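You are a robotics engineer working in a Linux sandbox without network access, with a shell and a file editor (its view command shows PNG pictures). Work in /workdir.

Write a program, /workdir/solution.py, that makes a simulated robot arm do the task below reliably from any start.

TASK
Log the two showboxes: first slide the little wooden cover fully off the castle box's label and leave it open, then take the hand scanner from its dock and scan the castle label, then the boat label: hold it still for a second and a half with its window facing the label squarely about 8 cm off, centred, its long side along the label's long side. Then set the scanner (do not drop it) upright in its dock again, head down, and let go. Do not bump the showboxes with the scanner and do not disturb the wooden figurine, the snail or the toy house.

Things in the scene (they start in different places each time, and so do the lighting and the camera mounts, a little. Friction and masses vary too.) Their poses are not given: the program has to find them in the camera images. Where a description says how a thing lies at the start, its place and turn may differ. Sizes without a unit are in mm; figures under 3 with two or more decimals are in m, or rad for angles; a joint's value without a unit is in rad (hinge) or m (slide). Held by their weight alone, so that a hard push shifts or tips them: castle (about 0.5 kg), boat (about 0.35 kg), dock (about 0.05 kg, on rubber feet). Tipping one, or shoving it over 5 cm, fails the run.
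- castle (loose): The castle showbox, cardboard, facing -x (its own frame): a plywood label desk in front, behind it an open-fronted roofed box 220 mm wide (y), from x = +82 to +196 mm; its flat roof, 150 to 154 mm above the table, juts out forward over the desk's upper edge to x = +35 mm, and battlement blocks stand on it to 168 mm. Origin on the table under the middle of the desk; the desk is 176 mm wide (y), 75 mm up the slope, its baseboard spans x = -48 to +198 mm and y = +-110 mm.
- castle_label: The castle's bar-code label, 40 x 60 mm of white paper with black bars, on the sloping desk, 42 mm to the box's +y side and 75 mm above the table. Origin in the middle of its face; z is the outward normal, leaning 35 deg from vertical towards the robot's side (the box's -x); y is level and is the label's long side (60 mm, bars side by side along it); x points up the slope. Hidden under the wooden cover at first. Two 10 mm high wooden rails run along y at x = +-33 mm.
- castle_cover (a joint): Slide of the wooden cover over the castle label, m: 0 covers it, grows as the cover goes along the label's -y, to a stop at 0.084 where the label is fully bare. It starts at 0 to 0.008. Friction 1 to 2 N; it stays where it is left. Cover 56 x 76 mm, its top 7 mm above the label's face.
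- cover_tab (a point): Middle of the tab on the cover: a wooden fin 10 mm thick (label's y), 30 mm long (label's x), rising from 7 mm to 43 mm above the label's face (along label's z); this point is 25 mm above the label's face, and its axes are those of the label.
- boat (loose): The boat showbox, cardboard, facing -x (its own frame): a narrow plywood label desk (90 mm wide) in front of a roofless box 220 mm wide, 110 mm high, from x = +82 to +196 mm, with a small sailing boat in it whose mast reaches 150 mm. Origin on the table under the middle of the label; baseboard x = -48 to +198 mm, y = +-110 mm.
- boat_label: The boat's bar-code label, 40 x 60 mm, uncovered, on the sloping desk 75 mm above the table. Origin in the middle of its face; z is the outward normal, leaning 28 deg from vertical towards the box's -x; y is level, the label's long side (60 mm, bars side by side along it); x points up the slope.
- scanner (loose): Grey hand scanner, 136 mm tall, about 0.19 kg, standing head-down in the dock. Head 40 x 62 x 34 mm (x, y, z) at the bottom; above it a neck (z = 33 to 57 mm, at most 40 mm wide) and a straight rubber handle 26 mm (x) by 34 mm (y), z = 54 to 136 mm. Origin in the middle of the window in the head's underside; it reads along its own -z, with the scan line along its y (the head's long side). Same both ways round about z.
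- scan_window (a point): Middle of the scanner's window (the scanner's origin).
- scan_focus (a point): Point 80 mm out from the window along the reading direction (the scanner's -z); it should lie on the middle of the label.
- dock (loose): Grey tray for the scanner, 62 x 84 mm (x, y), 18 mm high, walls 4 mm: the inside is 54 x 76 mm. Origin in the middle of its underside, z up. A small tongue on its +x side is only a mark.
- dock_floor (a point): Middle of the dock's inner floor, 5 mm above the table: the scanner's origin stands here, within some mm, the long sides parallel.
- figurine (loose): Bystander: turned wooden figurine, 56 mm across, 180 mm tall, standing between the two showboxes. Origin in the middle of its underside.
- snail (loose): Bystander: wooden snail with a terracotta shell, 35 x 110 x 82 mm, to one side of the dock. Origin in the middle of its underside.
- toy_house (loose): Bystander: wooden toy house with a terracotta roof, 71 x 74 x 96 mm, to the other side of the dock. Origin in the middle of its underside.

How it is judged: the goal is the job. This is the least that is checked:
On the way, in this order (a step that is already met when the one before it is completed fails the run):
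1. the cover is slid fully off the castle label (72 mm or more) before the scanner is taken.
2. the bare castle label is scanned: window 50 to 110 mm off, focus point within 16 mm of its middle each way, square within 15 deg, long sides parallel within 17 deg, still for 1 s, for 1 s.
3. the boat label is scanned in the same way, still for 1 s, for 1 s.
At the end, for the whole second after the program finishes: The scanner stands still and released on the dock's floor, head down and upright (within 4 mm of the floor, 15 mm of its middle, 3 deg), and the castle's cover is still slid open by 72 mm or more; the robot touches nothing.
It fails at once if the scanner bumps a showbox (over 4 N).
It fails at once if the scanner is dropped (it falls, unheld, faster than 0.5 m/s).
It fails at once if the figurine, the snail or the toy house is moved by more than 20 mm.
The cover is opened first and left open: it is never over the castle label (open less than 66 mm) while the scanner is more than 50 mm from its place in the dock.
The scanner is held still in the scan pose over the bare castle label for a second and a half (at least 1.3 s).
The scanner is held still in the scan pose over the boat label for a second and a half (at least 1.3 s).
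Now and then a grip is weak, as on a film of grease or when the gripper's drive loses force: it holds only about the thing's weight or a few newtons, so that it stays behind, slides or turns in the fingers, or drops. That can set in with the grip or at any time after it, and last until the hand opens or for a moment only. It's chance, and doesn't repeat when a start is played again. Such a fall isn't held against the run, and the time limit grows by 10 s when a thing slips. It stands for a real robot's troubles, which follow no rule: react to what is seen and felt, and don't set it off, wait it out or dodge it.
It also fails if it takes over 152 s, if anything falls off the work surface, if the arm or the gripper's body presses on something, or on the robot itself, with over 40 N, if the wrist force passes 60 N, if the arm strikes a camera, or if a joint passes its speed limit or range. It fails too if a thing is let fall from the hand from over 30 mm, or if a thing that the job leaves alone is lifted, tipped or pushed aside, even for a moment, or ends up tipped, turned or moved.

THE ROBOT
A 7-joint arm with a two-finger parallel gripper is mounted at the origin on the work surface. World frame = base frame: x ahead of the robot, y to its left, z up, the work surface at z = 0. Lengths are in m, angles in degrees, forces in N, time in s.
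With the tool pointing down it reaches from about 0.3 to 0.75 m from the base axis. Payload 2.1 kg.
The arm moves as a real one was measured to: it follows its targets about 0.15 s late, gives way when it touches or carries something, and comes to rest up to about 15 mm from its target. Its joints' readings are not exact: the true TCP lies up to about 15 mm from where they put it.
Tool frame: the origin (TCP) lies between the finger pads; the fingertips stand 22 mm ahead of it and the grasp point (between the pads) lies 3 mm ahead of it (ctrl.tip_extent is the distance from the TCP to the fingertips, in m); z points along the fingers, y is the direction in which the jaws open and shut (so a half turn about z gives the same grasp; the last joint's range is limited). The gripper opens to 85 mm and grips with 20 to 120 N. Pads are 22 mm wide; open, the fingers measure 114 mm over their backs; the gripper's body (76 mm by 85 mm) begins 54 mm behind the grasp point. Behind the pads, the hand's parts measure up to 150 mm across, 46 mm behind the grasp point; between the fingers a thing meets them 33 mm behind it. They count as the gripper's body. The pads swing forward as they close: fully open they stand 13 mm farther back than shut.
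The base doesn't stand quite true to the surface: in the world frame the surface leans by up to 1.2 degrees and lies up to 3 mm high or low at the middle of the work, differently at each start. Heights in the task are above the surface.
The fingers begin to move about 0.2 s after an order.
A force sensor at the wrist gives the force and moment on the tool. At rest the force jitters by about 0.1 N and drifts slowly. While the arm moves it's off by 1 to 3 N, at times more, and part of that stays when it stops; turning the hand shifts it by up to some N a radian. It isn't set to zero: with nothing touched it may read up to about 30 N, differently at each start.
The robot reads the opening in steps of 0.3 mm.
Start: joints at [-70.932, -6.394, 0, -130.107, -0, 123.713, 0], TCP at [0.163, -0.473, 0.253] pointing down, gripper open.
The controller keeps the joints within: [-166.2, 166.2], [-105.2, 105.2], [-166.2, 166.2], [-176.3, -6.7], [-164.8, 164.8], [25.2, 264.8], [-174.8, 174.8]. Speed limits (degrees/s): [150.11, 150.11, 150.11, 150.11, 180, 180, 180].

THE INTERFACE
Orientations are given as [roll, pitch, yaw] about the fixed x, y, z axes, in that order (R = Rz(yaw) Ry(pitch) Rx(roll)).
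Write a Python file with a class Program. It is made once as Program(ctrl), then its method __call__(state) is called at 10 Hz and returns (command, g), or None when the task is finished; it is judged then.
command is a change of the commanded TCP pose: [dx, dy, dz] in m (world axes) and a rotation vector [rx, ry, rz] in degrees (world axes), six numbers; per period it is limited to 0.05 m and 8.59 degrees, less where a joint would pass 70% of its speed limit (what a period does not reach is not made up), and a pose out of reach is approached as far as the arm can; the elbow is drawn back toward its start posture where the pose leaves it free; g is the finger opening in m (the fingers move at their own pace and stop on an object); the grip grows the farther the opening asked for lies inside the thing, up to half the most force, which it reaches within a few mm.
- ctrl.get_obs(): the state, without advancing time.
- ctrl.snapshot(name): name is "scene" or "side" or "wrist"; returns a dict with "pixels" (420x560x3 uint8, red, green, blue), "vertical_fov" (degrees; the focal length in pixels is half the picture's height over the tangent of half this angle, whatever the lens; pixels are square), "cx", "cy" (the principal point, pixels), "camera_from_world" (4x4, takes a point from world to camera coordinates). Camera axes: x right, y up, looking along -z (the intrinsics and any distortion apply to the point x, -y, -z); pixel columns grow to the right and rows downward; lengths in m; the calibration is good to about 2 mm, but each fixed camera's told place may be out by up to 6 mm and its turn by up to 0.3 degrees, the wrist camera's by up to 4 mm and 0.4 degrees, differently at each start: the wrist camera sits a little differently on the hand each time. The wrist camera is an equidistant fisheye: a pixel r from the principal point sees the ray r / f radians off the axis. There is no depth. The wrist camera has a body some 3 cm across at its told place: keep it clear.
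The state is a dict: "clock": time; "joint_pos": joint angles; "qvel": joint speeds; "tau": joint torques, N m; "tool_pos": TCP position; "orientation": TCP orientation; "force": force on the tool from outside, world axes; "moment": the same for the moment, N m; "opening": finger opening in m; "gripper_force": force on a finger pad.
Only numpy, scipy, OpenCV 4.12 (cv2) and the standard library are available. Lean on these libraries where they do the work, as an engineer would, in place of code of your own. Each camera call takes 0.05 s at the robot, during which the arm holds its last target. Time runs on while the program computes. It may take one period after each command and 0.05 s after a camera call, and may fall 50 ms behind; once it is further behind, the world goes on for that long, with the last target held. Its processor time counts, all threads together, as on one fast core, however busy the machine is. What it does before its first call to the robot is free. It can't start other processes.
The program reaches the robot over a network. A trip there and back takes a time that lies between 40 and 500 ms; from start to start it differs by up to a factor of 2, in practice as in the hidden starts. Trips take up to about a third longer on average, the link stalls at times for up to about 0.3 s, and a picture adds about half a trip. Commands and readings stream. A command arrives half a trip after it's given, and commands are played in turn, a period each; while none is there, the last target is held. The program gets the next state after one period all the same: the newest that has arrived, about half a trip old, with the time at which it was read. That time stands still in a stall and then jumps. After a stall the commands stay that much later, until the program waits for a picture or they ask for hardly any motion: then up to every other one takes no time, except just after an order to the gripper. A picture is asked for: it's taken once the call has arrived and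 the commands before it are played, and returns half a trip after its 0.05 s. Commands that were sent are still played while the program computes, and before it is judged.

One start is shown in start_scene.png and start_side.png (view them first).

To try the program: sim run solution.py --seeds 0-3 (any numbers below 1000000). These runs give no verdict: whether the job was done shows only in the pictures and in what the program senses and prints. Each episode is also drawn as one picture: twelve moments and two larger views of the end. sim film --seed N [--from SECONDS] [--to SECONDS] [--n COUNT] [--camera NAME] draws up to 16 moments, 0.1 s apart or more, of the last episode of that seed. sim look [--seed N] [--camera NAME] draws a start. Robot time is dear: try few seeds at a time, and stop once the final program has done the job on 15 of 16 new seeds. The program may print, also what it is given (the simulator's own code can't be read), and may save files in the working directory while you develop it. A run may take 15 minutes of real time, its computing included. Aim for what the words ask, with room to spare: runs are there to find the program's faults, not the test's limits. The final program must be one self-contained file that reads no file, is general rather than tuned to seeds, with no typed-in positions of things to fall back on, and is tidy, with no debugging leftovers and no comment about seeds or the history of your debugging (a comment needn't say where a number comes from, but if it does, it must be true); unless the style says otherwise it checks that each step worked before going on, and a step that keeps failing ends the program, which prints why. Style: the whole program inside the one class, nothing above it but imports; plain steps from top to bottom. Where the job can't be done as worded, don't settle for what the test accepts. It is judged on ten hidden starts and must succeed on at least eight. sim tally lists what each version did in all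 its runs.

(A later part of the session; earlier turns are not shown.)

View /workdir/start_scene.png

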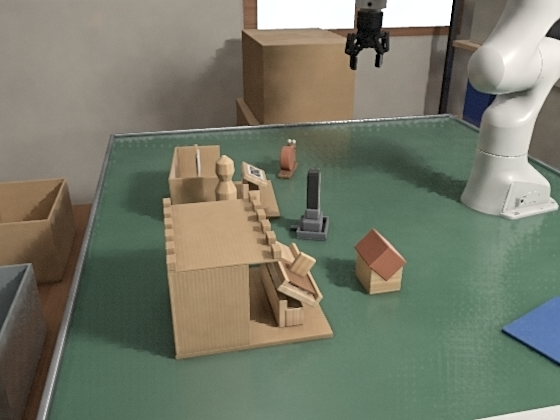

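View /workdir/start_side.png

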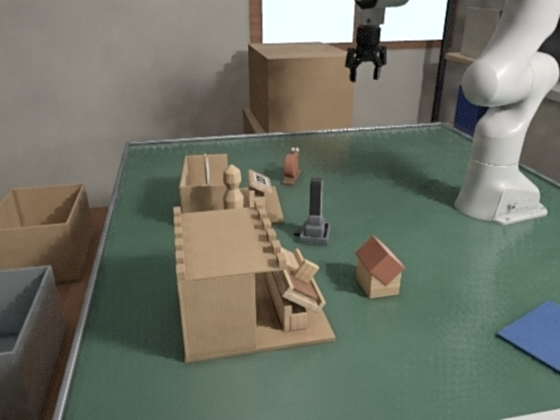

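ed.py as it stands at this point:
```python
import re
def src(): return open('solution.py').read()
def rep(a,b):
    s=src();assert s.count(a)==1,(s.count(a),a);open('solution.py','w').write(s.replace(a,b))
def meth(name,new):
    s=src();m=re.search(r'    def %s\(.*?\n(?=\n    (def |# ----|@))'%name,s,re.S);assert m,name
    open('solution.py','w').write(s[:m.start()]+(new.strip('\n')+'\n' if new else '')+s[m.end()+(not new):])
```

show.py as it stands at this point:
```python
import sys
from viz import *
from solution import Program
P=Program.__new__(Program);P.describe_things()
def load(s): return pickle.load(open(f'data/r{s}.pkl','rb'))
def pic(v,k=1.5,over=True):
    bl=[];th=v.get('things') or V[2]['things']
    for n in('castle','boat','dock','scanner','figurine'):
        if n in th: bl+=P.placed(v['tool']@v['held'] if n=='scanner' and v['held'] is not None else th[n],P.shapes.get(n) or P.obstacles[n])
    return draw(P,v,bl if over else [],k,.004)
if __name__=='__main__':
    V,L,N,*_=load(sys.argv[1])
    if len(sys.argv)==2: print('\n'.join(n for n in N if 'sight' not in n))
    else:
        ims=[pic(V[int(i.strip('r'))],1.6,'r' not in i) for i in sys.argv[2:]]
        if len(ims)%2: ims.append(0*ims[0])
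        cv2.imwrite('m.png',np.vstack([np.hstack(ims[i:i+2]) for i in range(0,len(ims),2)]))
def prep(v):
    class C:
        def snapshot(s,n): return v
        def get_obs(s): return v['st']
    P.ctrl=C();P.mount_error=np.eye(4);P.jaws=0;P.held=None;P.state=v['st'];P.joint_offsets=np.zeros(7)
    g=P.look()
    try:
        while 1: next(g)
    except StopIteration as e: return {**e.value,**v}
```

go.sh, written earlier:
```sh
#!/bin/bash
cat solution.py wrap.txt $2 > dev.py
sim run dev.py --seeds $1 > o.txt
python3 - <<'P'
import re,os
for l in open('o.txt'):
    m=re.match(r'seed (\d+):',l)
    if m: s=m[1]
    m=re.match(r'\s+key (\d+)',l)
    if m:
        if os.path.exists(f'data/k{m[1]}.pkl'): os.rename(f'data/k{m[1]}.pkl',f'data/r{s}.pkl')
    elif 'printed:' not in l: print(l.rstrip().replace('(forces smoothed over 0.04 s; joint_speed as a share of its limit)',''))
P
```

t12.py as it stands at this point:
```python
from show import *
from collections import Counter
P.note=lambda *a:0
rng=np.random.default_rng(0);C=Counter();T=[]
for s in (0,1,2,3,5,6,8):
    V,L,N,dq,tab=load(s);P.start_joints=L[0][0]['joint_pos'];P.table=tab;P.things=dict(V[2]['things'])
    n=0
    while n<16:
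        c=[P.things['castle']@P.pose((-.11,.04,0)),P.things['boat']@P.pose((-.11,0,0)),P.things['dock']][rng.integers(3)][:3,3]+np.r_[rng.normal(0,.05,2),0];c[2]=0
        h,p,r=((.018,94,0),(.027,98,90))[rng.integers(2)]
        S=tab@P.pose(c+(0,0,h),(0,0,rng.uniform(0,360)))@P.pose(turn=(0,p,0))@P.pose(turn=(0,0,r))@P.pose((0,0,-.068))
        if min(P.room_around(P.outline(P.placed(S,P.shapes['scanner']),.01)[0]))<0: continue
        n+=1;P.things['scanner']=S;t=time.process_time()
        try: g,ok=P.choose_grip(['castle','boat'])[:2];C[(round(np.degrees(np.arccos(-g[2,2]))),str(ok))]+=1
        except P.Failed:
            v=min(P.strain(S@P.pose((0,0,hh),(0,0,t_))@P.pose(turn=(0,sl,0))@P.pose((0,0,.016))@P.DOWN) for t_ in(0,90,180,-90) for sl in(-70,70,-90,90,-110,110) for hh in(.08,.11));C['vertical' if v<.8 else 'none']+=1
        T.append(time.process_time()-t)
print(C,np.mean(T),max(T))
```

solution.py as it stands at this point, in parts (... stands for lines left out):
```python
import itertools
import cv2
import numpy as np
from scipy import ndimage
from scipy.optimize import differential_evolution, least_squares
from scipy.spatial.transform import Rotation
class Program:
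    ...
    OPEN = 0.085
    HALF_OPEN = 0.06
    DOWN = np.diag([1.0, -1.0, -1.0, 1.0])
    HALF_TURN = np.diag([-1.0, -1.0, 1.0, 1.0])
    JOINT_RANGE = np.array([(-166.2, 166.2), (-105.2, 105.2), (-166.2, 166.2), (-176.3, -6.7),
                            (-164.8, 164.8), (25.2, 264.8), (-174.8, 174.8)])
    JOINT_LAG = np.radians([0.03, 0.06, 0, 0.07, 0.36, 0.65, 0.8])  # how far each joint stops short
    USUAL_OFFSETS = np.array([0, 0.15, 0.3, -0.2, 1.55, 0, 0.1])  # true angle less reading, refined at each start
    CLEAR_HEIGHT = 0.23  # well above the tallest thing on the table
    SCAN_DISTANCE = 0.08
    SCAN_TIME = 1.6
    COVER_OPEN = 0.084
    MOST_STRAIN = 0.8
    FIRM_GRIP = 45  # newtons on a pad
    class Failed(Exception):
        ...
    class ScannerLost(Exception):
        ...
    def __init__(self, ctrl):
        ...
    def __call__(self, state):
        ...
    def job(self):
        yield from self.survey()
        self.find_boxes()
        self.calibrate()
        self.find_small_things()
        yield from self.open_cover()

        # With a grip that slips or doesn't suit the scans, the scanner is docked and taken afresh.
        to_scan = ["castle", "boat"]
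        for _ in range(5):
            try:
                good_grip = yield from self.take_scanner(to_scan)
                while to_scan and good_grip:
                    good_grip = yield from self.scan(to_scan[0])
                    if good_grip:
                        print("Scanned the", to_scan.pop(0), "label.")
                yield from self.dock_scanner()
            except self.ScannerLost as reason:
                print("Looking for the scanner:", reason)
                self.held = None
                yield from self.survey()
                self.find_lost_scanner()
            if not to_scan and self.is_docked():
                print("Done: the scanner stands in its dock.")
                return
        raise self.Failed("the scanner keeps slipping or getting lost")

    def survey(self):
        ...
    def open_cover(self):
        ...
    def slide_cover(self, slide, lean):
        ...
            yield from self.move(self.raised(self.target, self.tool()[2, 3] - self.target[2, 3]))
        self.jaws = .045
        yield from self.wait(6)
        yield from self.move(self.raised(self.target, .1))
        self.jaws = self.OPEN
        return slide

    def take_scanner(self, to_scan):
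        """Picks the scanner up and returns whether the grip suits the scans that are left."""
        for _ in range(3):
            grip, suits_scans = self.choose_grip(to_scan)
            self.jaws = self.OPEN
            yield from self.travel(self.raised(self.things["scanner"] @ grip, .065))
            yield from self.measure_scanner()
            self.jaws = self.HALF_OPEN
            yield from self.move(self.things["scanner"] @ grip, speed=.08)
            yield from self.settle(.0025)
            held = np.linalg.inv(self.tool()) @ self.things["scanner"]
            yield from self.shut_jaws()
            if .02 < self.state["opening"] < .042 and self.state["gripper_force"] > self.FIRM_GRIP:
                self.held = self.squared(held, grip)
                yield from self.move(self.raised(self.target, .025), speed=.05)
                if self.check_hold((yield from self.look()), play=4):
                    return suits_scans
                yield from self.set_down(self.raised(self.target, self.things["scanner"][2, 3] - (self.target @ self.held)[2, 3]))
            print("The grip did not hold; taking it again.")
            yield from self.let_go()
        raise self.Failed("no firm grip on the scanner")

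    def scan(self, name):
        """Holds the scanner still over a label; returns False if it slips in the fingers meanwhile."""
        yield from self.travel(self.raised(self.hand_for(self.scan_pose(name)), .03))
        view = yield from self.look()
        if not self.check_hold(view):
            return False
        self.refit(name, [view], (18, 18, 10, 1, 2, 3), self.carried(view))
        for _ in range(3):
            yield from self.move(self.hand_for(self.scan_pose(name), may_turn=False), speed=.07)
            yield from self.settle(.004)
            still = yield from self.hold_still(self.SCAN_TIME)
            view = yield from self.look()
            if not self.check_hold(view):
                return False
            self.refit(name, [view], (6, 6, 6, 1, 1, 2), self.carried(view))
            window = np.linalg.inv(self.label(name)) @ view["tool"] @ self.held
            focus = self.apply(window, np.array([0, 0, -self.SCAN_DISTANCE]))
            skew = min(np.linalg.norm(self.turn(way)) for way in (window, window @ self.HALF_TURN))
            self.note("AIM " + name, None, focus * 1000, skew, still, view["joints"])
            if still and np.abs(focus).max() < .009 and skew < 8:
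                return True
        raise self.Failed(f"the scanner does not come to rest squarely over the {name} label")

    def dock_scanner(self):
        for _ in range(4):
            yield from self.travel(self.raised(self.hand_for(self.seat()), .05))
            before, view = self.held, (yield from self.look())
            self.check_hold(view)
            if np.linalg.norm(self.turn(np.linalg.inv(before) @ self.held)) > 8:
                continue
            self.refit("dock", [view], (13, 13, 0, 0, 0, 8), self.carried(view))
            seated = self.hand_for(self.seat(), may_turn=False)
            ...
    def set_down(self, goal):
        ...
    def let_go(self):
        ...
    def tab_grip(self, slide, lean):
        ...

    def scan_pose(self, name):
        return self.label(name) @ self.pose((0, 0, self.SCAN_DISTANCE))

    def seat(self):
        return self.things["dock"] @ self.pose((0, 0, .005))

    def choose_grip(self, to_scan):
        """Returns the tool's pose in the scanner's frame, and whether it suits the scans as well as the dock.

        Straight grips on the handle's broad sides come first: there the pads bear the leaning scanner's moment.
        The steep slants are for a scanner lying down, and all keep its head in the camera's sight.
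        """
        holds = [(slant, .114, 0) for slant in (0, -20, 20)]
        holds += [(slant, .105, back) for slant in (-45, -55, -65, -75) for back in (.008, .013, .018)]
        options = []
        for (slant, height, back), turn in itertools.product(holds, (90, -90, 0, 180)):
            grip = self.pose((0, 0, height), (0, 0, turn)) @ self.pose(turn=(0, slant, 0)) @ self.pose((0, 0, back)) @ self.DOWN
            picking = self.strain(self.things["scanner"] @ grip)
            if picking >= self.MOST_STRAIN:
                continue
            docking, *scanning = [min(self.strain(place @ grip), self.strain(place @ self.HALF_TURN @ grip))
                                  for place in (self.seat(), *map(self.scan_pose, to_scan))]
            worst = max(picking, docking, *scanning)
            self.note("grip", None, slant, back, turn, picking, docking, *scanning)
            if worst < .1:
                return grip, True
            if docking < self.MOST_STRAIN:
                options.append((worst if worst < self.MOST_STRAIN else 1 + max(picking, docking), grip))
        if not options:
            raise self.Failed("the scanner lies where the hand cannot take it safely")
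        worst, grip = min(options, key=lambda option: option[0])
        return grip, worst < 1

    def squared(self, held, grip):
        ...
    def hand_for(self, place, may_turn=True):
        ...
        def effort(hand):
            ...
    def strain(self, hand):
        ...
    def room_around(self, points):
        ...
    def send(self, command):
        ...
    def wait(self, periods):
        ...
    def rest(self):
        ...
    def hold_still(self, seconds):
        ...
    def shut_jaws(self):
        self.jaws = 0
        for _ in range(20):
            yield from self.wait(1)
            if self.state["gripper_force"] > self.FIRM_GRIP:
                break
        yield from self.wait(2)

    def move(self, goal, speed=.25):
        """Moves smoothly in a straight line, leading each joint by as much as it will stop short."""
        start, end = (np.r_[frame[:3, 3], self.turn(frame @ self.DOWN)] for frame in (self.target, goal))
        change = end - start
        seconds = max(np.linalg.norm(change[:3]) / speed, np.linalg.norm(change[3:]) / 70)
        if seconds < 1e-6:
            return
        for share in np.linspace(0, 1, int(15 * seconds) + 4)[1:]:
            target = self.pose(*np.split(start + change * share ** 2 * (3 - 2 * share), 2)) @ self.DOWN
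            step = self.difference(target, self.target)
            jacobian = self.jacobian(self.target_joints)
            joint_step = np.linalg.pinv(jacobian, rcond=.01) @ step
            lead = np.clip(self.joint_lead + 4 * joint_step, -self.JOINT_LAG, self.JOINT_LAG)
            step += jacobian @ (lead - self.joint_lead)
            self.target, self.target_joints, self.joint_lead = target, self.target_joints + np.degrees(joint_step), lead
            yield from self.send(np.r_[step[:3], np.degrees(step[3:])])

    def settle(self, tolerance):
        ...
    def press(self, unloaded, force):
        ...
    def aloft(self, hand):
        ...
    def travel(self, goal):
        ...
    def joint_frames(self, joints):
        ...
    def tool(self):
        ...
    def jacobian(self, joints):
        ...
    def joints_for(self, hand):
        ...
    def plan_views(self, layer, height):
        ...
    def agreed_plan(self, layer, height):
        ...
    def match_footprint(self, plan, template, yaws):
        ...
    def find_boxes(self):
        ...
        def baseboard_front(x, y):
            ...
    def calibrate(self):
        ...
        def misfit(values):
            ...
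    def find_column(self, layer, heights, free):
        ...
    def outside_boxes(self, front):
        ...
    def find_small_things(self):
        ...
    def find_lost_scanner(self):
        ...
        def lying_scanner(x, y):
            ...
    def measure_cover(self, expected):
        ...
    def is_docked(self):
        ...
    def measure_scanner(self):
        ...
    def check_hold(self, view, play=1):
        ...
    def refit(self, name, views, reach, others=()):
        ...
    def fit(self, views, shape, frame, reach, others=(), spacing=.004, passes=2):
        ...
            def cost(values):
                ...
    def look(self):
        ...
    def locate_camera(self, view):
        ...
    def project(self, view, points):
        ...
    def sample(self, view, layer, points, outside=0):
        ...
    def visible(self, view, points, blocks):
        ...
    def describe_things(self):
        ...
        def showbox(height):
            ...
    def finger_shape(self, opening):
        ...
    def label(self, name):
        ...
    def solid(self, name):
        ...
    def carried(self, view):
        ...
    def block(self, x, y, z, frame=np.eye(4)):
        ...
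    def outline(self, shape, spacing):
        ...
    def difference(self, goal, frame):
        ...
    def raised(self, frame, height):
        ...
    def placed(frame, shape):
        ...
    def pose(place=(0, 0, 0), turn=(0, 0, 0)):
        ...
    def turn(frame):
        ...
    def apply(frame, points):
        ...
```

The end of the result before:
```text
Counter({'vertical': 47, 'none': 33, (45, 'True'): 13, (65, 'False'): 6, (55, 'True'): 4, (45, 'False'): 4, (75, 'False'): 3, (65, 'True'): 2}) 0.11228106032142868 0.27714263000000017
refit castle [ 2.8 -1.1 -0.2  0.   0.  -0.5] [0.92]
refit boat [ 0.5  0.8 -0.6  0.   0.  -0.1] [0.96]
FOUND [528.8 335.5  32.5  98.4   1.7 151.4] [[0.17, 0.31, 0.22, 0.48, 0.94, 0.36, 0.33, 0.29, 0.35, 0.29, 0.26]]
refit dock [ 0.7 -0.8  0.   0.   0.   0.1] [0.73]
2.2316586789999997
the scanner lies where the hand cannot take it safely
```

```bash
cd /workdir; python3 - <<'E'
from ed import *
meth('take_scanner','''
    def take_scanner(self, to_scan):
        """Picks the scanner up and returns whether the grip suits the scans that are left."""
        for _ in range(4):
            grip, suits_scans = self.choose_grip(to_scan)
            if grip is None:
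                yield from self.lay_scanner_clear()
            elif (yield from self.grasp(grip)):
                yield from self.move(self.raised(self.target, .025), speed=.05)
                if self.check_hold((yield from self.look()), play=4):
                    return suits_scans
                lifted = (self.target @ self.held)[2, 3] - self.things["scanner"][2, 3]
                yield from self.set_down(self.raised(self.target, -lifted))
            print("Taking the scanner afresh.")
            yield from self.let_go()
        raise self.Failed("no firm grip on the scanner")

    def grasp(self, grip):
        """Shuts the fingers on the scanner's handle; returns whether they hold it firmly."""
        self.jaws = self.OPEN
        yield from self.travel(self.raised(self.things["scanner"] @ grip, .065))
        yield from self.measure_scanner()
        self.jaws = self.HALF_OPEN
        yield from self.move(self.things["scanner"] @ grip, speed=.08)
        yield from self.settle(.0025)
        error = np.linalg.inv(self.tool()) @ self.things["scanner"] @ grip
        yield from self.shut_jaws()
        if not .02 < self.state["opening"] < .042 or self.state["gripper_force"] < self.FIRM_GRIP:
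            return False
        # The pads centre the handle and turn it flat against them; the rest of the error stays.
        self.held = self.pose(error[:3, 3] * (1, 0, 1), self.turn(error) * (0, 1, 0)) @ np.linalg.inv(grip)
        return True

    def lay_scanner_clear(self):
        """Lifts a fallen scanner from above and lays it where there is room for a better grip."""
        grips = itertools.product((-90, 90, -70, 70, -110, 110), (.08, .11), (.016,), (90, -90, 0, 180))
        grip = min((self.handle_grip(*grip) for grip in grips), key=lambda grip: self.strain(self.things["scanner"] @ grip))
        if self.strain(self.things["scanner"] @ grip) > self.MOST_STRAIN:
            raise self.Failed("the scanner lies where the hand cannot take it safely")
        place = self.choose_clear_place(grip)
        self.note("relay", place, self.turn(grip))
        if (yield from self.grasp(grip)):
            hand = place @ np.linalg.inv(self.held)
            yield from self.travel(self.raised(hand, .02))
            yield from self.settle(.01)
            if not (yield from self.set_down(hand)):
                raise self.Failed("the scanner cannot be laid on the table")
            self.things["scanner"] = self.tool() @ self.held
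''')
meth('squared','')
rep('''        for (slant, height, back), turn in itertools.product(holds, (90, -90, 0, 180)):
            grip = self.pose((0, 0, height), (0, 0, turn)) @ self.pose(turn=(0, slant, 0)) @ self.pose((0, 0, back)) @ self.DOWN
''','''        for hold, turn in itertools.product(holds, (90, -90, 0, 180)):
            grip = self.handle_grip(*hold, turn)
''')
rep('None, slant, back, turn, picking','None, hold, turn, picking')
rep('''        if not options:
            raise self.Failed("the scanner lies where the hand cannot take it safely")
        worst, grip = min(options, key=lambda option: option[0])
        return grip, worst < 1
''','''        worst, grip = min(options, key=lambda option: option[0], default=(1, None))
        return grip, worst < 1

    def choose_clear_place(self, grip):
        """The handiest pose on the table for the lying scanner from which a half-slanted grip can take it."""
        lying = np.linalg.inv(self.table) @ self.things["scanner"]
        points, _ = self.outline(self.shapes["scanner"], .01)
        lying[:3, 3] -= (*(lying @ grip)[:2, 3], self.apply(lying, points)[:, 2].min())
        places = [self.table @ self.pose((x, y, 0), (0, 0, yaw)) @ lying
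                  for x in np.arange(.34, .65, .06) for y in np.arange(-.48, .49, .06) for yaw in range(0, 360, 30)]
        slanted = [self.handle_grip(-45, .105, .018, turn) for turn in (90, -90, 0, 180)]
        for place in sorted(places, key=lambda place: self.duration(self.things["scanner"] @ grip, place @ grip)):
            if (min(self.room_around(self.apply(place, points))) > 1
                    and any(self.strain(place @ next_grip) < .15 for next_grip in slanted) and self.strain(place @ grip) < .3):
                return place
        raise self.Failed("there is no clear place to lay the fallen scanner")
''')
rep('''    def choose_grip(self, to_scan):
        """Returns the tool's pose in the scanner's frame, and whether it suits the scans as well as the dock.
''','''    def handle_grip(self, slant, height, back, turn):
        """The tool's pose in the scanner's frame, pointing at this height on the handle from a little way back."""
        return self.pose((0, 0, height), (0, 0, turn)) @ self.pose(turn=(0, slant, 0)) @ self.pose((0, 0, back)) @ self.DOWN

    def choose_grip(self, to_scan):
        """Returns a grip with which the scanner can be docked, or None, and whether it suits the scans too.
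''')
rep('''        start, end = (np.r_[frame[:3, 3], self.turn(frame @ self.DOWN)] for frame in (self.target, goal))
        change = end - start
        seconds = max(np.linalg.norm(change[:3]) / speed, np.linalg.norm(change[3:]) / 70)
''','''        start = self.coordinates(self.target)
        change = self.coordinates(goal) - start
        seconds = self.duration(self.target, goal, speed)
''')
rep('''    def move(self, goal''','''    def coordinates(self, hand):
        """Place and turn from pointing down: a straight line in these never winds the wrist the wrong way round."""
        return np.r_[hand[:3, 3], self.turn(hand @ self.DOWN)]

    def duration(self, start, goal, speed=.25):
        change = self.coordinates(goal) - self.coordinates(start)
        return max(np.linalg.norm(change[:3]) / speed, np.linalg.norm(change[3:]) / 70)

    def move(self, goal''')
E
python3 - <<'E'
s=open('t12.py').read()
a=s.index("        try: g,ok");b=s.index("        T.append")
s=s[:a]+'''        pre=''
        g,ok=P.choose_grip(['castle','boat'])
        if g is None:
            pl=[];P.note=lambda w,T=None,*a:pl.append(T);P.grasp=lambda g:iter(())
            try: list(P.lay_scanner_clear());P.things['scanner']=pl[0];g,ok=P.choose_grip(['castle','boat']);pre='relay'
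            except P.Failed as e: pre=str(e)
        C[(pre,g is not None,str(ok))]+=1
'''+s[b:]
open('t12.py','w').write(s)
E
OMP_NUM_THREADS=1 python3 t12.py
```

```text
Counter({('relay', True, 'True'): 35, ('the scanner lies where the hand cannot take it safely', False, 'False'): 33, ('', True, 'True'): 19, ('', True, 'False'): 13, ('relay', True, 'False'): 12}) 0.3186064091875 0.9133586200000003
```

```bash
cd /workdir; ./go.sh 7-8 d1.txt; for s in 7 8; do python3 show.py $s | awk '$1>48' | grep -vE "press"; done
```

```text
seed 7: ran (128.35 s, 8.7 s of it while the program computed)
  peaks : {'wrist_N': 9.97, 'joint_speed': 0.5}
    The cover is open by 83 mm.
    Scanned the castle label.
    Looking for the scanner: it slipped out of the fingers
    Taking the scanner afresh.
    Scanned the boat label.
    Done: the scanner stands in its dock.
seed 8: ran (141.98 s, 9.31 s of it while the program computed)
  peaks : {'wrist_N': 12.33, 'joint_speed': 0.54}
    The cover is open by 83 mm.
    The scanner has slipped in the fingers.
    Looking for the scanner: it slipped out of the fingers
    Taking the scanner afresh.
    Scanned the castle label.
    Scanned the boat label.
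    Done: the scanner stands in its dock.
seed 7 drawn, picture: /workdir/pics/film_21_7.png
seed 8 drawn, picture: /workdir/pics/film_21_8.png
2 run
58.0 #11 refit castle [ 2.2 -1.6 -1.7  0.   0.  -0.2] 0.949
58.0 #11 refit boat [0.9 0.3 0.1 0.  0.  0.2] 0.893
58.0 #11 FOUND [ 602.   211.5   39.4   97.3    3.9 -150.2] [0.18, 0.29, 0.15, 0.52, 0.86, 0.46, 0.76, 0.2, 0.22, 0.25, 0.28]
58.0 #11 refit dock [ 1.7 -1.3  0.  -0.   0.  -0.1] 0.721
58.0 #11 relay [578.6 218.1  38.8  96.2   3.8 179.7] [ 69.3  69.3 -69.3]
66.8 #12 refit scanner [ 6.1  2.3 -0.8  1.5 -1.4  1.3] 0.648
69.1 #12 settle [ 1.3 -0.1 -2.8  0.1  0.   0. ]
70.1 #12 settle [ 0.6  0.2 -0.3  0.1  0.3  0.4]
76.8 #12 settle [-2.2  1.8  4.  -0.9 -0.4  0.1]
78.9 #12 DOWN [-0.6  2.  -0.4 -0.1 -0.2  0.2] 1.0
80.9 #12 grip  (-45, 0.105, 0.008) -90.0 0.0 0.0 0.179
80.9 #12 grip  (-45, 0.105, 0.013) -90.0 0.0 0.0 0.173
80.9 #12 grip  (-45, 0.105, 0.018) -90.0 0.0 0.0 0.166
80.9 #12 grip  (-55, 0.105, 0.008) -90.0 0.0 0.306 0.349
80.9 #12 grip  (-55, 0.105, 0.013) -90.0 0.0 0.19 0.343
80.9 #12 grip  (-55, 0.105, 0.018) -90.0 0.0 0.085 0.337
80.9 #12 grip  (-65, 0.105, 0.008) -90.0 0.0 1.396 0.447
80.9 #12 grip  (-65, 0.105, 0.013) -90.0 0.0 1.217 0.44
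80.9 #12 grip  (-65, 0.105, 0.018) -90.0 0.0 1.367 0.434
80.9 #12 grip  (-75, 0.105, 0.008) -90.0 0.0 1.405 0.435
80.9 #12 grip  (-75, 0.105, 0.013) -90.0 0.0 1.574 0.427
80.9 #12 grip  (-75, 0.105, 0.018) -90.0 0.0 1.753 0.419
89.0 #13 refit scanner [-4.7  2.7  3.2  2.4  2.4  1.5] 0.82
91.2 #13 settle [0.5 0.4 5.1 0.3 1.  0.6]
92.4 #13 settle [-2.4 -2.1  0.9  0.   0.  -0.3]
93.5 #13 settle [-1.2 -2.9  1.   0.   0.   0.3]
94.5 #13 settle [-2.  -1.9  1.8  0.1  0.1 -0.2]
97.6 #14 held [ -70.6    1.    92.5 -136.7    0.2  -90. ] 0.734 0.715 0.002 58.771
104.7 #15 held [ -71.5    0.8   92.8 -136.9    0.4  -90. ] 0.886 0.894 0.0 58.963
104.7 #15 refit boat [-2.   2.9 -0.3  0.2  0.8 -0.7] 1.016
106.7 #15 settle [ 7.7 -2.2 -0.3  0.3  1.3 -0. ]
107.8 #15 settle [ 1.5  0.8 -2.5 -0.2  1.1  0.2]
110.4 #16 held [ -71.2    0.7   93.3 -137.2    0.5  -90. ] 0.884 0.89 0.0 58.947
110.4 #16 refit boat [-0.1  0.   0.8  0.6 -0.2  0.1] 0.943
110.4 #16 AIM boat  [1.9 5.6 2.1] 1.117 1.0 [  10.7    3.6   -3.4 -128.7   72.3  132.1 -155.7]
116.8 #17 held [ -71.8    0.6   92.5 -136.7    0.3  -90. ] 0.826 0.839 0.001 58.941
116.8 #17 refit dock [ 1.7  0.6  0.  -0.   0.  -0.1] 0.96
119.1 #17 settle [ 2.4  1.2 -0.4 -0.4  0.4  0.1]
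120.1 #17 settle [ 0.3 -0.8 -0.5  0.   0.  -0.5]
123.6 #17 DOWN [-1.1 -0.7 -1.  -0.3 -0.2 -0.9] 1.0
126.8 #18 refit scanner [ 3.6 -0.5  0.   0.   0.  -0. ] 0.675
126.8 #18 refit dock [-4.2 -0.1  0.  -0.   0.   0.2] 0.936
48.9 #7 settle [-1.9  0.2 -3.  -0.4 -0.3  0.1]
51.9 #8 held [ -7.8  -0.  161.8 177.8  -0.7  90. ] 0.222 0.371 0.046 0.0
62.3 #11 refit castle [ 3.2  0.4 -0.1  0.  -0.  -1.1] 0.915
62.3 #11 refit boat [ 0.6  0.6 -0.6  0.   0.   0. ] 0.952
62.3 #11 FOUND [512.6 322.   33.7  98.3   1.  162. ] [0.19, 0.28, 0.16, 0.6, 0.94, 0.67, 0.26, 0.24, 0.32, 0.2, 0.21]
62.3 #11 refit dock [ 0.6 -0.8  0.  -0.   0.  -0.1] 0.737
62.3 #11 grip  (-75, 0.105, 0.008) -90.0 0.207 1.081 0.659 0.404
62.3 #11 grip  (-75, 0.105, 0.013) -90.0 0.0 1.048 0.639 0.398
62.3 #11 grip  (-75, 0.105, 0.018) -90.0 0.0 1.239 0.618 0.392
62.3 #11 relay [305.  314.2  32.   98.3   1.  162. ] [ 69.3 -69.3  69.3]
72.2 #12 refit scanner [ 1.4 -0.3 -0.2 -1.6 -0.2  0.7] 0.969
74.3 #12 settle [-2.8 -0.2 -2.  -0.1  0.1 -0.2]
75.4 #12 settle [-2.4 -3.4  2.6  0.4  0.   0.2]
76.6 #12 settle [ 0.3  0.1 -0.5 -0.1  0.2  0.4]
84.8 #12 settle [ 2.3  3.9 -0.7  0.4 -0.5 -0.1]
87.1 #12 DOWN [-1.4  6.4 -0.6  0.5 -0.  -0.1] 1.0
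89.2 #12 grip  (-45, 0.105, 0.008) -90.0 0.0 0.0 0.657 0.157
89.2 #12 grip  (-45, 0.105, 0.013) -90.0 0.0 0.0 0.635 0.152
89.2 #12 grip  (-45, 0.105, 0.018) -90.0 0.0 0.0 0.613 0.147
89.2 #12 grip  (-55, 0.105, 0.008) -90.0 0.0 0.164 0.88 0.292
89.2 #12 grip  (-55, 0.105, 0.013) -90.0 0.0 0.103 0.871 0.288
89.2 #12 grip  (-55, 0.105, 0.018) -90.0 0.0 0.084 0.861 0.283
89.2 #12 grip  (-65, 0.105, 0.008) -90.0 0.0 0.928 0.806 0.388
89.2 #12 grip  (-65, 0.105, 0.013) -90.0 0.0 1.097 0.793 0.383
89.2 #12 grip  (-65, 0.105, 0.018) -90.0 0.0 0.922 0.78 0.378
89.2 #12 grip  (-75, 0.105, 0.008) -90.0 0.0 1.081 0.659 0.404
89.2 #12 grip  (-75, 0.105, 0.013) -90.0 0.0 1.048 0.639 0.398
89.2 #12 grip  (-75, 0.105, 0.018) -90.0 0.0 1.239 0.618 0.392
94.6 #13 refit scanner [-0.2 -1.1 -1.1  0.4 -0.7  1.7] 0.849
97.0 #13 settle [-2.4 -0.4  0.1 -0.7  0.1  0. ]
100.5 #14 held [ -71.7    0.1   93.  -135.7    0.7  -90. ] 0.794 0.79 0.002 58.752
107.9 #15 held [ -71.7   -0.3   93.7 -136.3    1.   -90. ] 0.925 0.924 0.001 58.953
107.9 #15 refit castle [-2.5 -2.  -0.9  0.5 -0.   1. ] 0.94
110.2 #15 settle [ 1.7 -0.3 -0.8  0.2  0.3 -0.4]
113.1 #16 held [ -73.9   -0.8   93.  -135.7    1.3  -90. ] 0.647 0.834 0.004 58.814
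113.1 #16 refit castle [ 0.1  0.7 -0.5  0.3  0.2 -0.1] 0.878
113.1 #16 AIM castle  [ 2.1 -2.1  1. ] 1.835 1.0 [ 114.6  -44.7  -88.9 -145.7   21.5  184.1 -126.6]
119.4 #17 held [ -76.2    0.1   92.2 -135.1    1.   -90. ] 0.824 0.799 0.004 58.824
119.4 #17 refit boat [-5.3  1.6 -1.6  0.8  1.2 -0.3] 1.033
121.5 #17 settle [ 2.7 -0.2 -1.6 -0.4  0.1 -0.3]
126.8 #18 held [ -77.9    0.1   91.6 -134.6    0.8  -90. ] 0.902 0.951 0.0 58.83
126.8 #18 refit boat [ 0.6 -1.3 -0.1  0.  -0.1  0.4] 0.94
126.8 #18 AIM boat  [ 2.3 -2.6 -1. ] 1.494 1.0 [  83.1  -48.2 -100.4 -119.7    6.4  137.2 -128.7]
132.1 #19 held [ -77.3    0.1   91.6 -134.6    1.1  -90. ] 0.791 0.772 0.001 58.861
132.1 #19 refit dock [-2.  -1.8  0.   0.   0.   0.1] 1.133
134.4 #19 settle [ 1.8  0.7 -1.4  0.   0.4  0.5]
136.9 #19 DOWN [-0.3 -0.   0.5 -0.1 -0.  -0.1] 1.0
140.3 #20 refit scanner [ 2.5  1.7  0.   0.   0.  -2.3] 0.61
140.3 #20 refit dock [-0.1  0.9 -0.  -0.   0.  -0. ] 1.136
```

View /workdir/pics/film_21_8.png

```bash
cd /workdir; (echo "WHEN,LONG,GAP=50,2,.0265"; cat drop.txt) > d2.txt; ./go.sh 4 d2.txt; python3 show.py 4 | grep -vE "press|settle"; (echo "WHEN,LONG,GAP=1,12,.028"; cat drop.txt) > d3.txt; ./go.sh 5 d3.txt; python3 show.py 5 | grep -vE "press|settle"
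```

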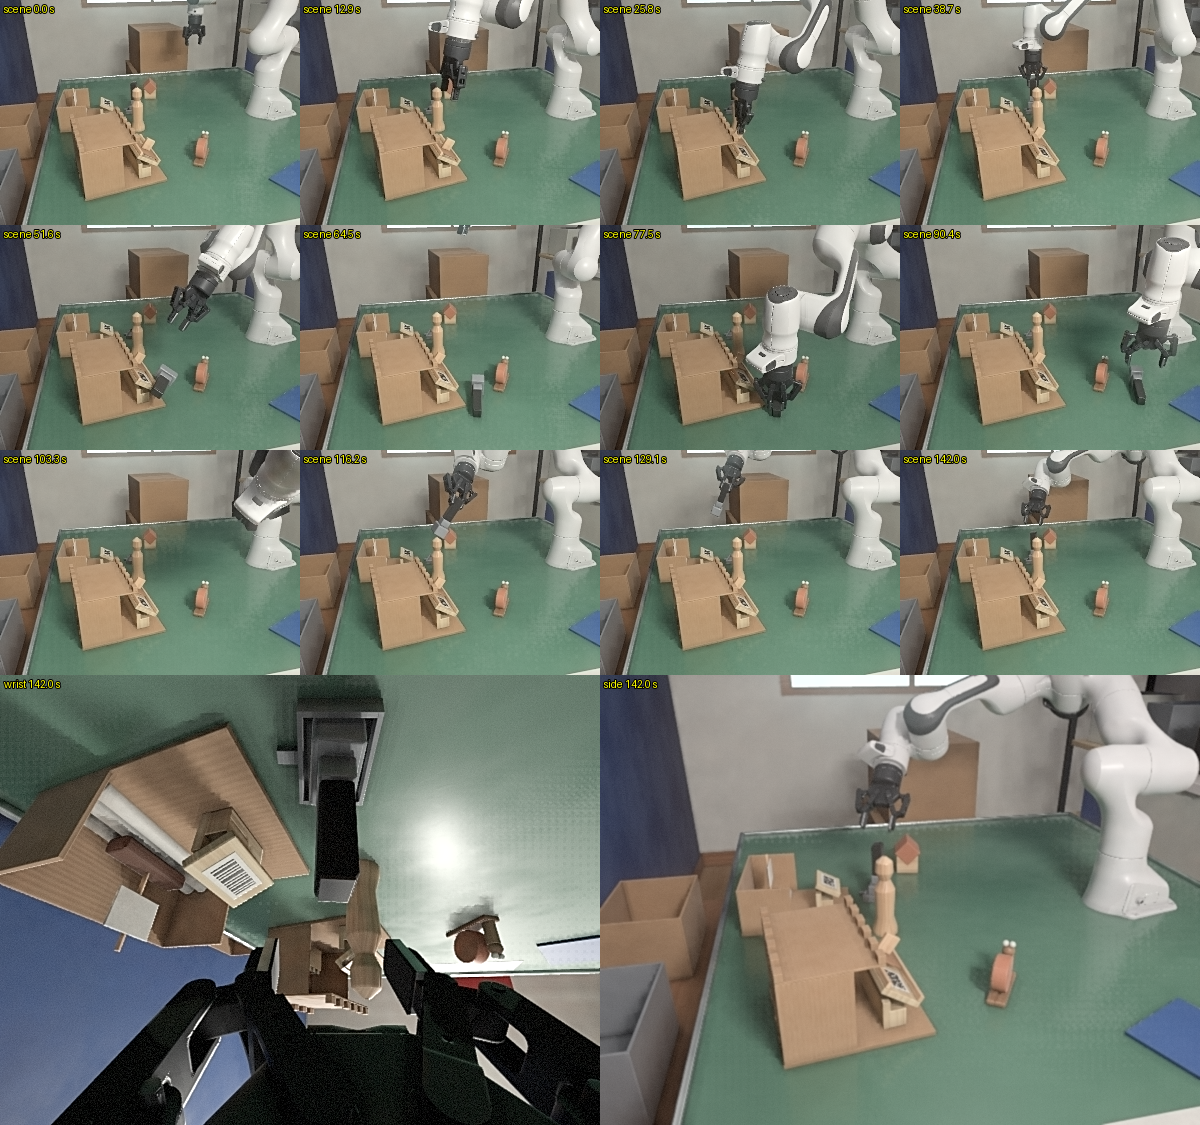

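```text
seed 4: ran (76.03 s, 4.99 s of it while the program computed)
  peaks : {'wrist_N': 13.26, 'joint_speed': 0.45}
    The cover is open by 84 mm.
    Scanned the castle label.
    Scanned the boat label.
    Done: the scanner stands in its dock.
seed 4 drawn, picture: /workdir/pics/film_22_4.png
1 run
7.8 #2 box [ 620. -300.    0.    0.    0.   -8.] [0.67, 0.98]
7.8 #2 box [668. 140.   0.   0.   0. -12.] [1.01, 0.65]
7.8 #2 calibrated [ 0.  -0.  -1.8 -0.1 -0.2  0. ] [-0.   0.2  0.2 -0.2  1.7  0.   0.2] 0.525 6.0
7.8 #2 dock [520.   32.    0.1  -0.1  -0.2   0. ] 0.57
7.8 #2 toy [ 476.  -256.     0.6   -0.1   -0.2    0. ] 0.608
7.8 #2 other toy [492.  284.   -0.6  -0.1  -0.2   0. ] 0.555
7.8 #2 figurine [628.  -24.    0.6  -0.1  -0.2   0. ] 0.587
7.8 #2 dock [524.1  31.4   0.1  -0.1  -0.2  -0.6] [0.23, 0.28, 0.52, 0.52, 0.17, 0.24]
7.8 #2 lean  10.0 [[0.0, 0.0, 0.0], [0.0, 0.0, 0.0], [0.0, 0.0, 0.0]]
13.3 #3 refit castle [-2.5 -1.8  2.2 -0.4 -0.  -0. ] 0.924
13.3 #3 cover  0.001 [0.68, 0.4, 0.25, 0.44, 0.47, 0.37, 0.18, 0.24, 0.23]
22.4 #3 slid  0.078 10.588
23.5 #3 slid  0.084 10.37
26.4 #4 refit castle [ 0.1 -0.8 -0.7 -0.2  0.2 -0.1] 0.929
26.4 #4 cover  0.084 [0.23, 0.16, 0.13, 0.31, 0.31, 0.3, 0.2, 0.26, 0.59]
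26.4 #4 grip  (0, 0.114, 0) 90.0 0.038 0.038 0.0 0.0
31.4 #5 refit scanner [-0.1 -0.1 -0.   0.   0.  -2.1] 0.659
31.4 #5 refit dock [-2.9 -3.9  0.   0.   0.  -4.2] 0.931
37.8 #6 held [  1.4   0.1 115.7 179.4   0.9  90. ] 0.614 0.672 0.006 58.764
43.0 #7 held [  0.1  -0.2 115.7 178.8   0.7  90. ] 0.68 0.736 0.004 58.717
43.0 #7 refit castle [ 2.  -0.4 -1.1  0.4  0.1  0.2] 0.99
47.7 #8 held [  0.1  -0.5 115.7 178.9   0.5  90. ] 0.699 0.707 0.002 58.777
47.7 #8 refit castle [ 0.1 -0.6 -0.1  0.   0.1  0.1] 0.926
47.7 #8 AIM castle  [ 3.2 -1.8  0.9] 0.624 1.0 [  16.2    0.1    4.5 -134.   -52.7  156.9  -13.3]
54.1 #9 held [ -0.9  -0.6 115.7 178.7   0.2  90. ] 0.59 0.618 0.004 58.75
54.1 #9 refit boat [-0.  -1.9  1.7 -0.  -0.1 -0.2] 1.0
58.9 #10 held [  1.3  -0.6 115.7 179.3   0.5  90. ] 0.688 0.736 0.004 58.751
58.9 #10 refit boat [-0.3 -0.8  0.3  0.2  0.2  0.3] 0.978
58.9 #10 AIM boat  [1.1 5.3 0.8] 0.87 1.0 [ -21.3   -1.6   -8.3 -134.1   25.9  156.8 -133.5]
66.9 #11 held [ -0.7  -0.2 115.7 178.8   0.3  90. ] 0.619 0.652 0.004 58.773
66.9 #11 refit dock [-0.7  1.5  0.   0.   0.   0.1] 0.939
71.3 #11 DOWN [-0.   1.3  1.1  0.3  0.1 -0. ] 1.0
74.5 #12 refit scanner [ 2.5 -2.9  0.   0.   0.   5.1] 0.652
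74.5 #12 refit dock [ 0.1  0.1  0.   0.   0.  -0.1] 0.898
seed 5: ran (105.69 s, 9.01 s of it while the program computed)
  peaks : {'wrist_N': 14.03, 'joint_speed': 0.45}
    The cover is open by 84 mm.
    Scanned the castle label.
    Scanned the boat label.
    The scanner has slipped in the fingers.
    The scanner did not reach the dock's floor; trying again.
    The scanner has slipped in the fingers.
    Looking for the scanner: it does not stand in its dock
    Stopped: the scanner lies where the hand cannot take it safely
seed 5 drawn, picture: /workdir/pics/film_23_5.png
1 run
8.5 #2 box [ 532. -168.    0.    0.    0.   -8.] [0.97, 0.49]
8.5 #2 box [620. 300.   0.   0.   0. -12.] [0.65, 0.97]
8.5 #2 calibrated [ 0.   0.  -2.6  0.6 -0.1 -0. ] [-0.   0.1  0.1 -0.1  1.4 -0.1  0.1] 0.531 6.0
8.5 #2 dock [544.   36.   -1.    0.6  -0.1  -0. ] 0.554
8.5 #2 toy [404.  288.    1.2   0.6  -0.1  -0. ] 0.619
8.5 #2 other toy [ 460.  -384.    -5.2    0.6   -0.1   -0. ] 0.556
8.5 #2 figurine [648.   -8.   -1.1   0.6  -0.1  -0. ] 0.555
8.5 #2 dock [550.9  38.1   0.7   0.6  -0.1  -5.8] [0.31, 0.32, 0.55, 0.55, 0.26, 0.28]
8.5 #2 lean  10.0 [[0.0, 0.0, 0.0], [0.0, 0.0, 0.0], [0.0, 0.0, 0.0]]
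15.2 #3 refit castle [ 0.6  1.4 -0.7  1.2 -0.5  0.3] 0.9
15.2 #3 cover  -0.001 [0.59, 0.22, 0.1, 0.14, 0.11, 0.05, -0.16, -0.15, -0.15]
24.9 #3 slid  0.083 11.243
28.1 #4 refit castle [-0.7 -0.8  0.6 -0.9  0.3 -0.5] 0.898
28.1 #4 cover  0.084 [0.18, 0.17, 0.14, 0.38, 0.37, 0.23, 0.03, 0.19, 0.47]
28.1 #4 grip  (0, 0.114, 0) 0.0 0.0 0.0 0.211 0.0
28.1 #4 grip  (0, 0.114, 0) 180.0 0.773 0.0 0.211 0.0
28.1 #4 grip  (-20, 0.114, 0) -90.0 0.244 0.244 0.021 0.0
28.1 #4 grip  (-20, 0.114, 0) 0.0 0.0 0.0 1.247 0.0
28.1 #4 grip  (20, 0.114, 0) 90.0 0.244 0.244 0.0 0.0
28.1 #4 grip  (20, 0.114, 0) 0.0 0.158 0.158 0.0 0.0
28.1 #4 grip  (20, 0.114, 0) 180.0 0.162 0.158 0.0 0.0
28.1 #4 grip  (-45, 0.105, 0.008) -90.0 0.0 0.0 0.884 0.122
28.1 #4 grip  (-45, 0.105, 0.008) 0.0 0.0 0.0 2.053 0.0
28.1 #4 grip  (-45, 0.105, 0.013) -90.0 0.0 0.0 0.854 0.108
28.1 #4 grip  (-45, 0.105, 0.013) 0.0 0.0 0.0 2.054 0.0
28.1 #4 grip  (-45, 0.105, 0.018) -90.0 0.0 0.0 0.825 0.094
28.1 #4 grip  (-45, 0.105, 0.018) 0.0 0.0 0.0 2.054 0.0
28.1 #4 grip  (-55, 0.105, 0.008) -90.0 0.0 0.0 1.232 0.462
28.1 #4 grip  (-55, 0.105, 0.008) 0.0 0.0 0.0 1.959 0.0
28.1 #4 grip  (-55, 0.105, 0.013) -90.0 0.0 0.0 1.213 0.441
28.1 #4 grip  (-55, 0.105, 0.013) 0.0 0.0 0.0 1.96 0.0
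28.1 #4 grip  (-55, 0.105, 0.018) -90.0 0.0 0.0 1.194 0.418
28.1 #4 grip  (-55, 0.105, 0.018) 0.0 0.0 0.0 1.96 0.0
28.1 #4 grip  (-65, 0.105, 0.008) -90.0 0.001 0.001 1.545 0.764
28.1 #4 grip  (-65, 0.105, 0.008) 0.0 0.107 0.107 1.902 0.0
28.1 #4 grip  (-65, 0.105, 0.013) -90.0 0.001 0.001 1.533 0.752
28.1 #4 grip  (-65, 0.105, 0.013) 0.0 0.127 0.127 1.903 0.0
28.1 #4 grip  (-65, 0.105, 0.018) -90.0 0.001 0.001 1.521 0.739
28.1 #4 grip  (-65, 0.105, 0.018) 0.0 0.149 0.149 1.904 0.0
28.1 #4 grip  (-75, 0.105, 0.008) -90.0 0.059 0.059 1.81 1.016
28.1 #4 grip  (-75, 0.105, 0.013) -90.0 0.085 0.085 1.802 1.011
28.1 #4 grip  (-75, 0.105, 0.018) -90.0 0.069 0.069 1.793 1.005
33.3 #5 refit scanner [-0.7  1.1  0.   0.   0.   0.5] 0.785
33.3 #5 refit dock [-4.  -1.7  0.   0.   0.   0.9] 1.047
39.2 #6 held [  38.    -0.8  109.8 -179.2   18.9    0.3] 0.641 0.632 0.014 59.562
44.7 #7 held [  39.2   -2.4  109.4 -179.    19.5    0.3] 0.608 0.716 0.006 59.595
44.7 #7 refit castle [ 1.7  1.7  1.9 -0.1 -1.7  0.1] 1.141
49.8 #8 held [  38.6   -0.9  109.6 -179.2   19.2    0.3] 0.747 0.783 0.009 59.59
49.8 #8 refit castle [-0.5  0.6  0.7 -0.3 -0.5 -0.2] 1.118
49.8 #8 AIM castle  [ 0.8 -0.7  0.5] 1.118 1.0 [ -12.6  -26.    -4.1 -158.6    1.3  150.2  -10.8]
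56.3 #9 held [  38.6   -1.5  109.6 -178.9   19.3    0.4] 0.726 0.708 0.004 59.602
56.3 #9 refit boat [-0.4 -1.3  7.2  0.1 -2.1  0.6] 1.24
64.0 #10 held [  39.    -1.4  109.5 -179.    19.4    0.3] 0.716 0.734 0.004 59.595
64.0 #10 refit boat [ 0.1  0.4  0.3  0.1 -0.4  0.1] 1.188
64.0 #10 AIM boat  [ 7.2 -2.5 -3.1] 1.054 1.0 [  33.     8.3    0.6 -113.8  -13.4  129.    54.5]
70.2 #11 held [  65.8   -1.4   90.4 -178.9   32.9    0.4] 0.62 0.8 0.033 59.626
75.4 #12 held [  64.9   -1.9   91.  -178.6   32.3    0.5] 0.542 0.625 0.04 59.651
75.4 #12 refit dock [-13.3   2.7   0.    0.    0.    8.5] 0.267
79.5 #12 DOWN [-0.6 -1.2 16.8  0.1 -0.   0.1] 1.0
81.6 #13 held [  46.5   -1.4  127.3 -178.7   20.2    0.5] 0.55 0.676 0.04 59.637
83.7 #14 held [  46.1   -3.4  127.6 -178.4   19.9    0.6] 0.633 0.561 0.038 59.631
83.7 #14 refit dock [-4.4 -3.9  0.  -0.   0.   0.2] 0.993
89.5 #14 DOWN [-2.4 -1.6 -5.  -0.3 -0.3 -0.4] 1.0
93.0 #15 refit scanner [-13.3  -9.9   0.    0.    0.    5.4] 0.488
93.0 #15 refit dock [15.   4.5  0.   0.   0.   8.8] 0.597
101.7 #18 refit castle [ 1.5 -2.2 -2.5  0.  -0.   0.2] 0.761
101.7 #18 refit boat [ 1.3 -0.4 -3.7 -0.  -0.  -0.5] 0.779
101.7 #18 FOUND [539.3  32.6  40.2 168.7  77.6 172.5] [0.14, 0.24, 0.2, 0.26, 0.15, 0.25, 0.22, 0.86, 0.44, 0.75, 0.4]
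101.7 #18 refit dock [-10.7   1.9  -0.    0.    0.   -9.1] 0.599
```

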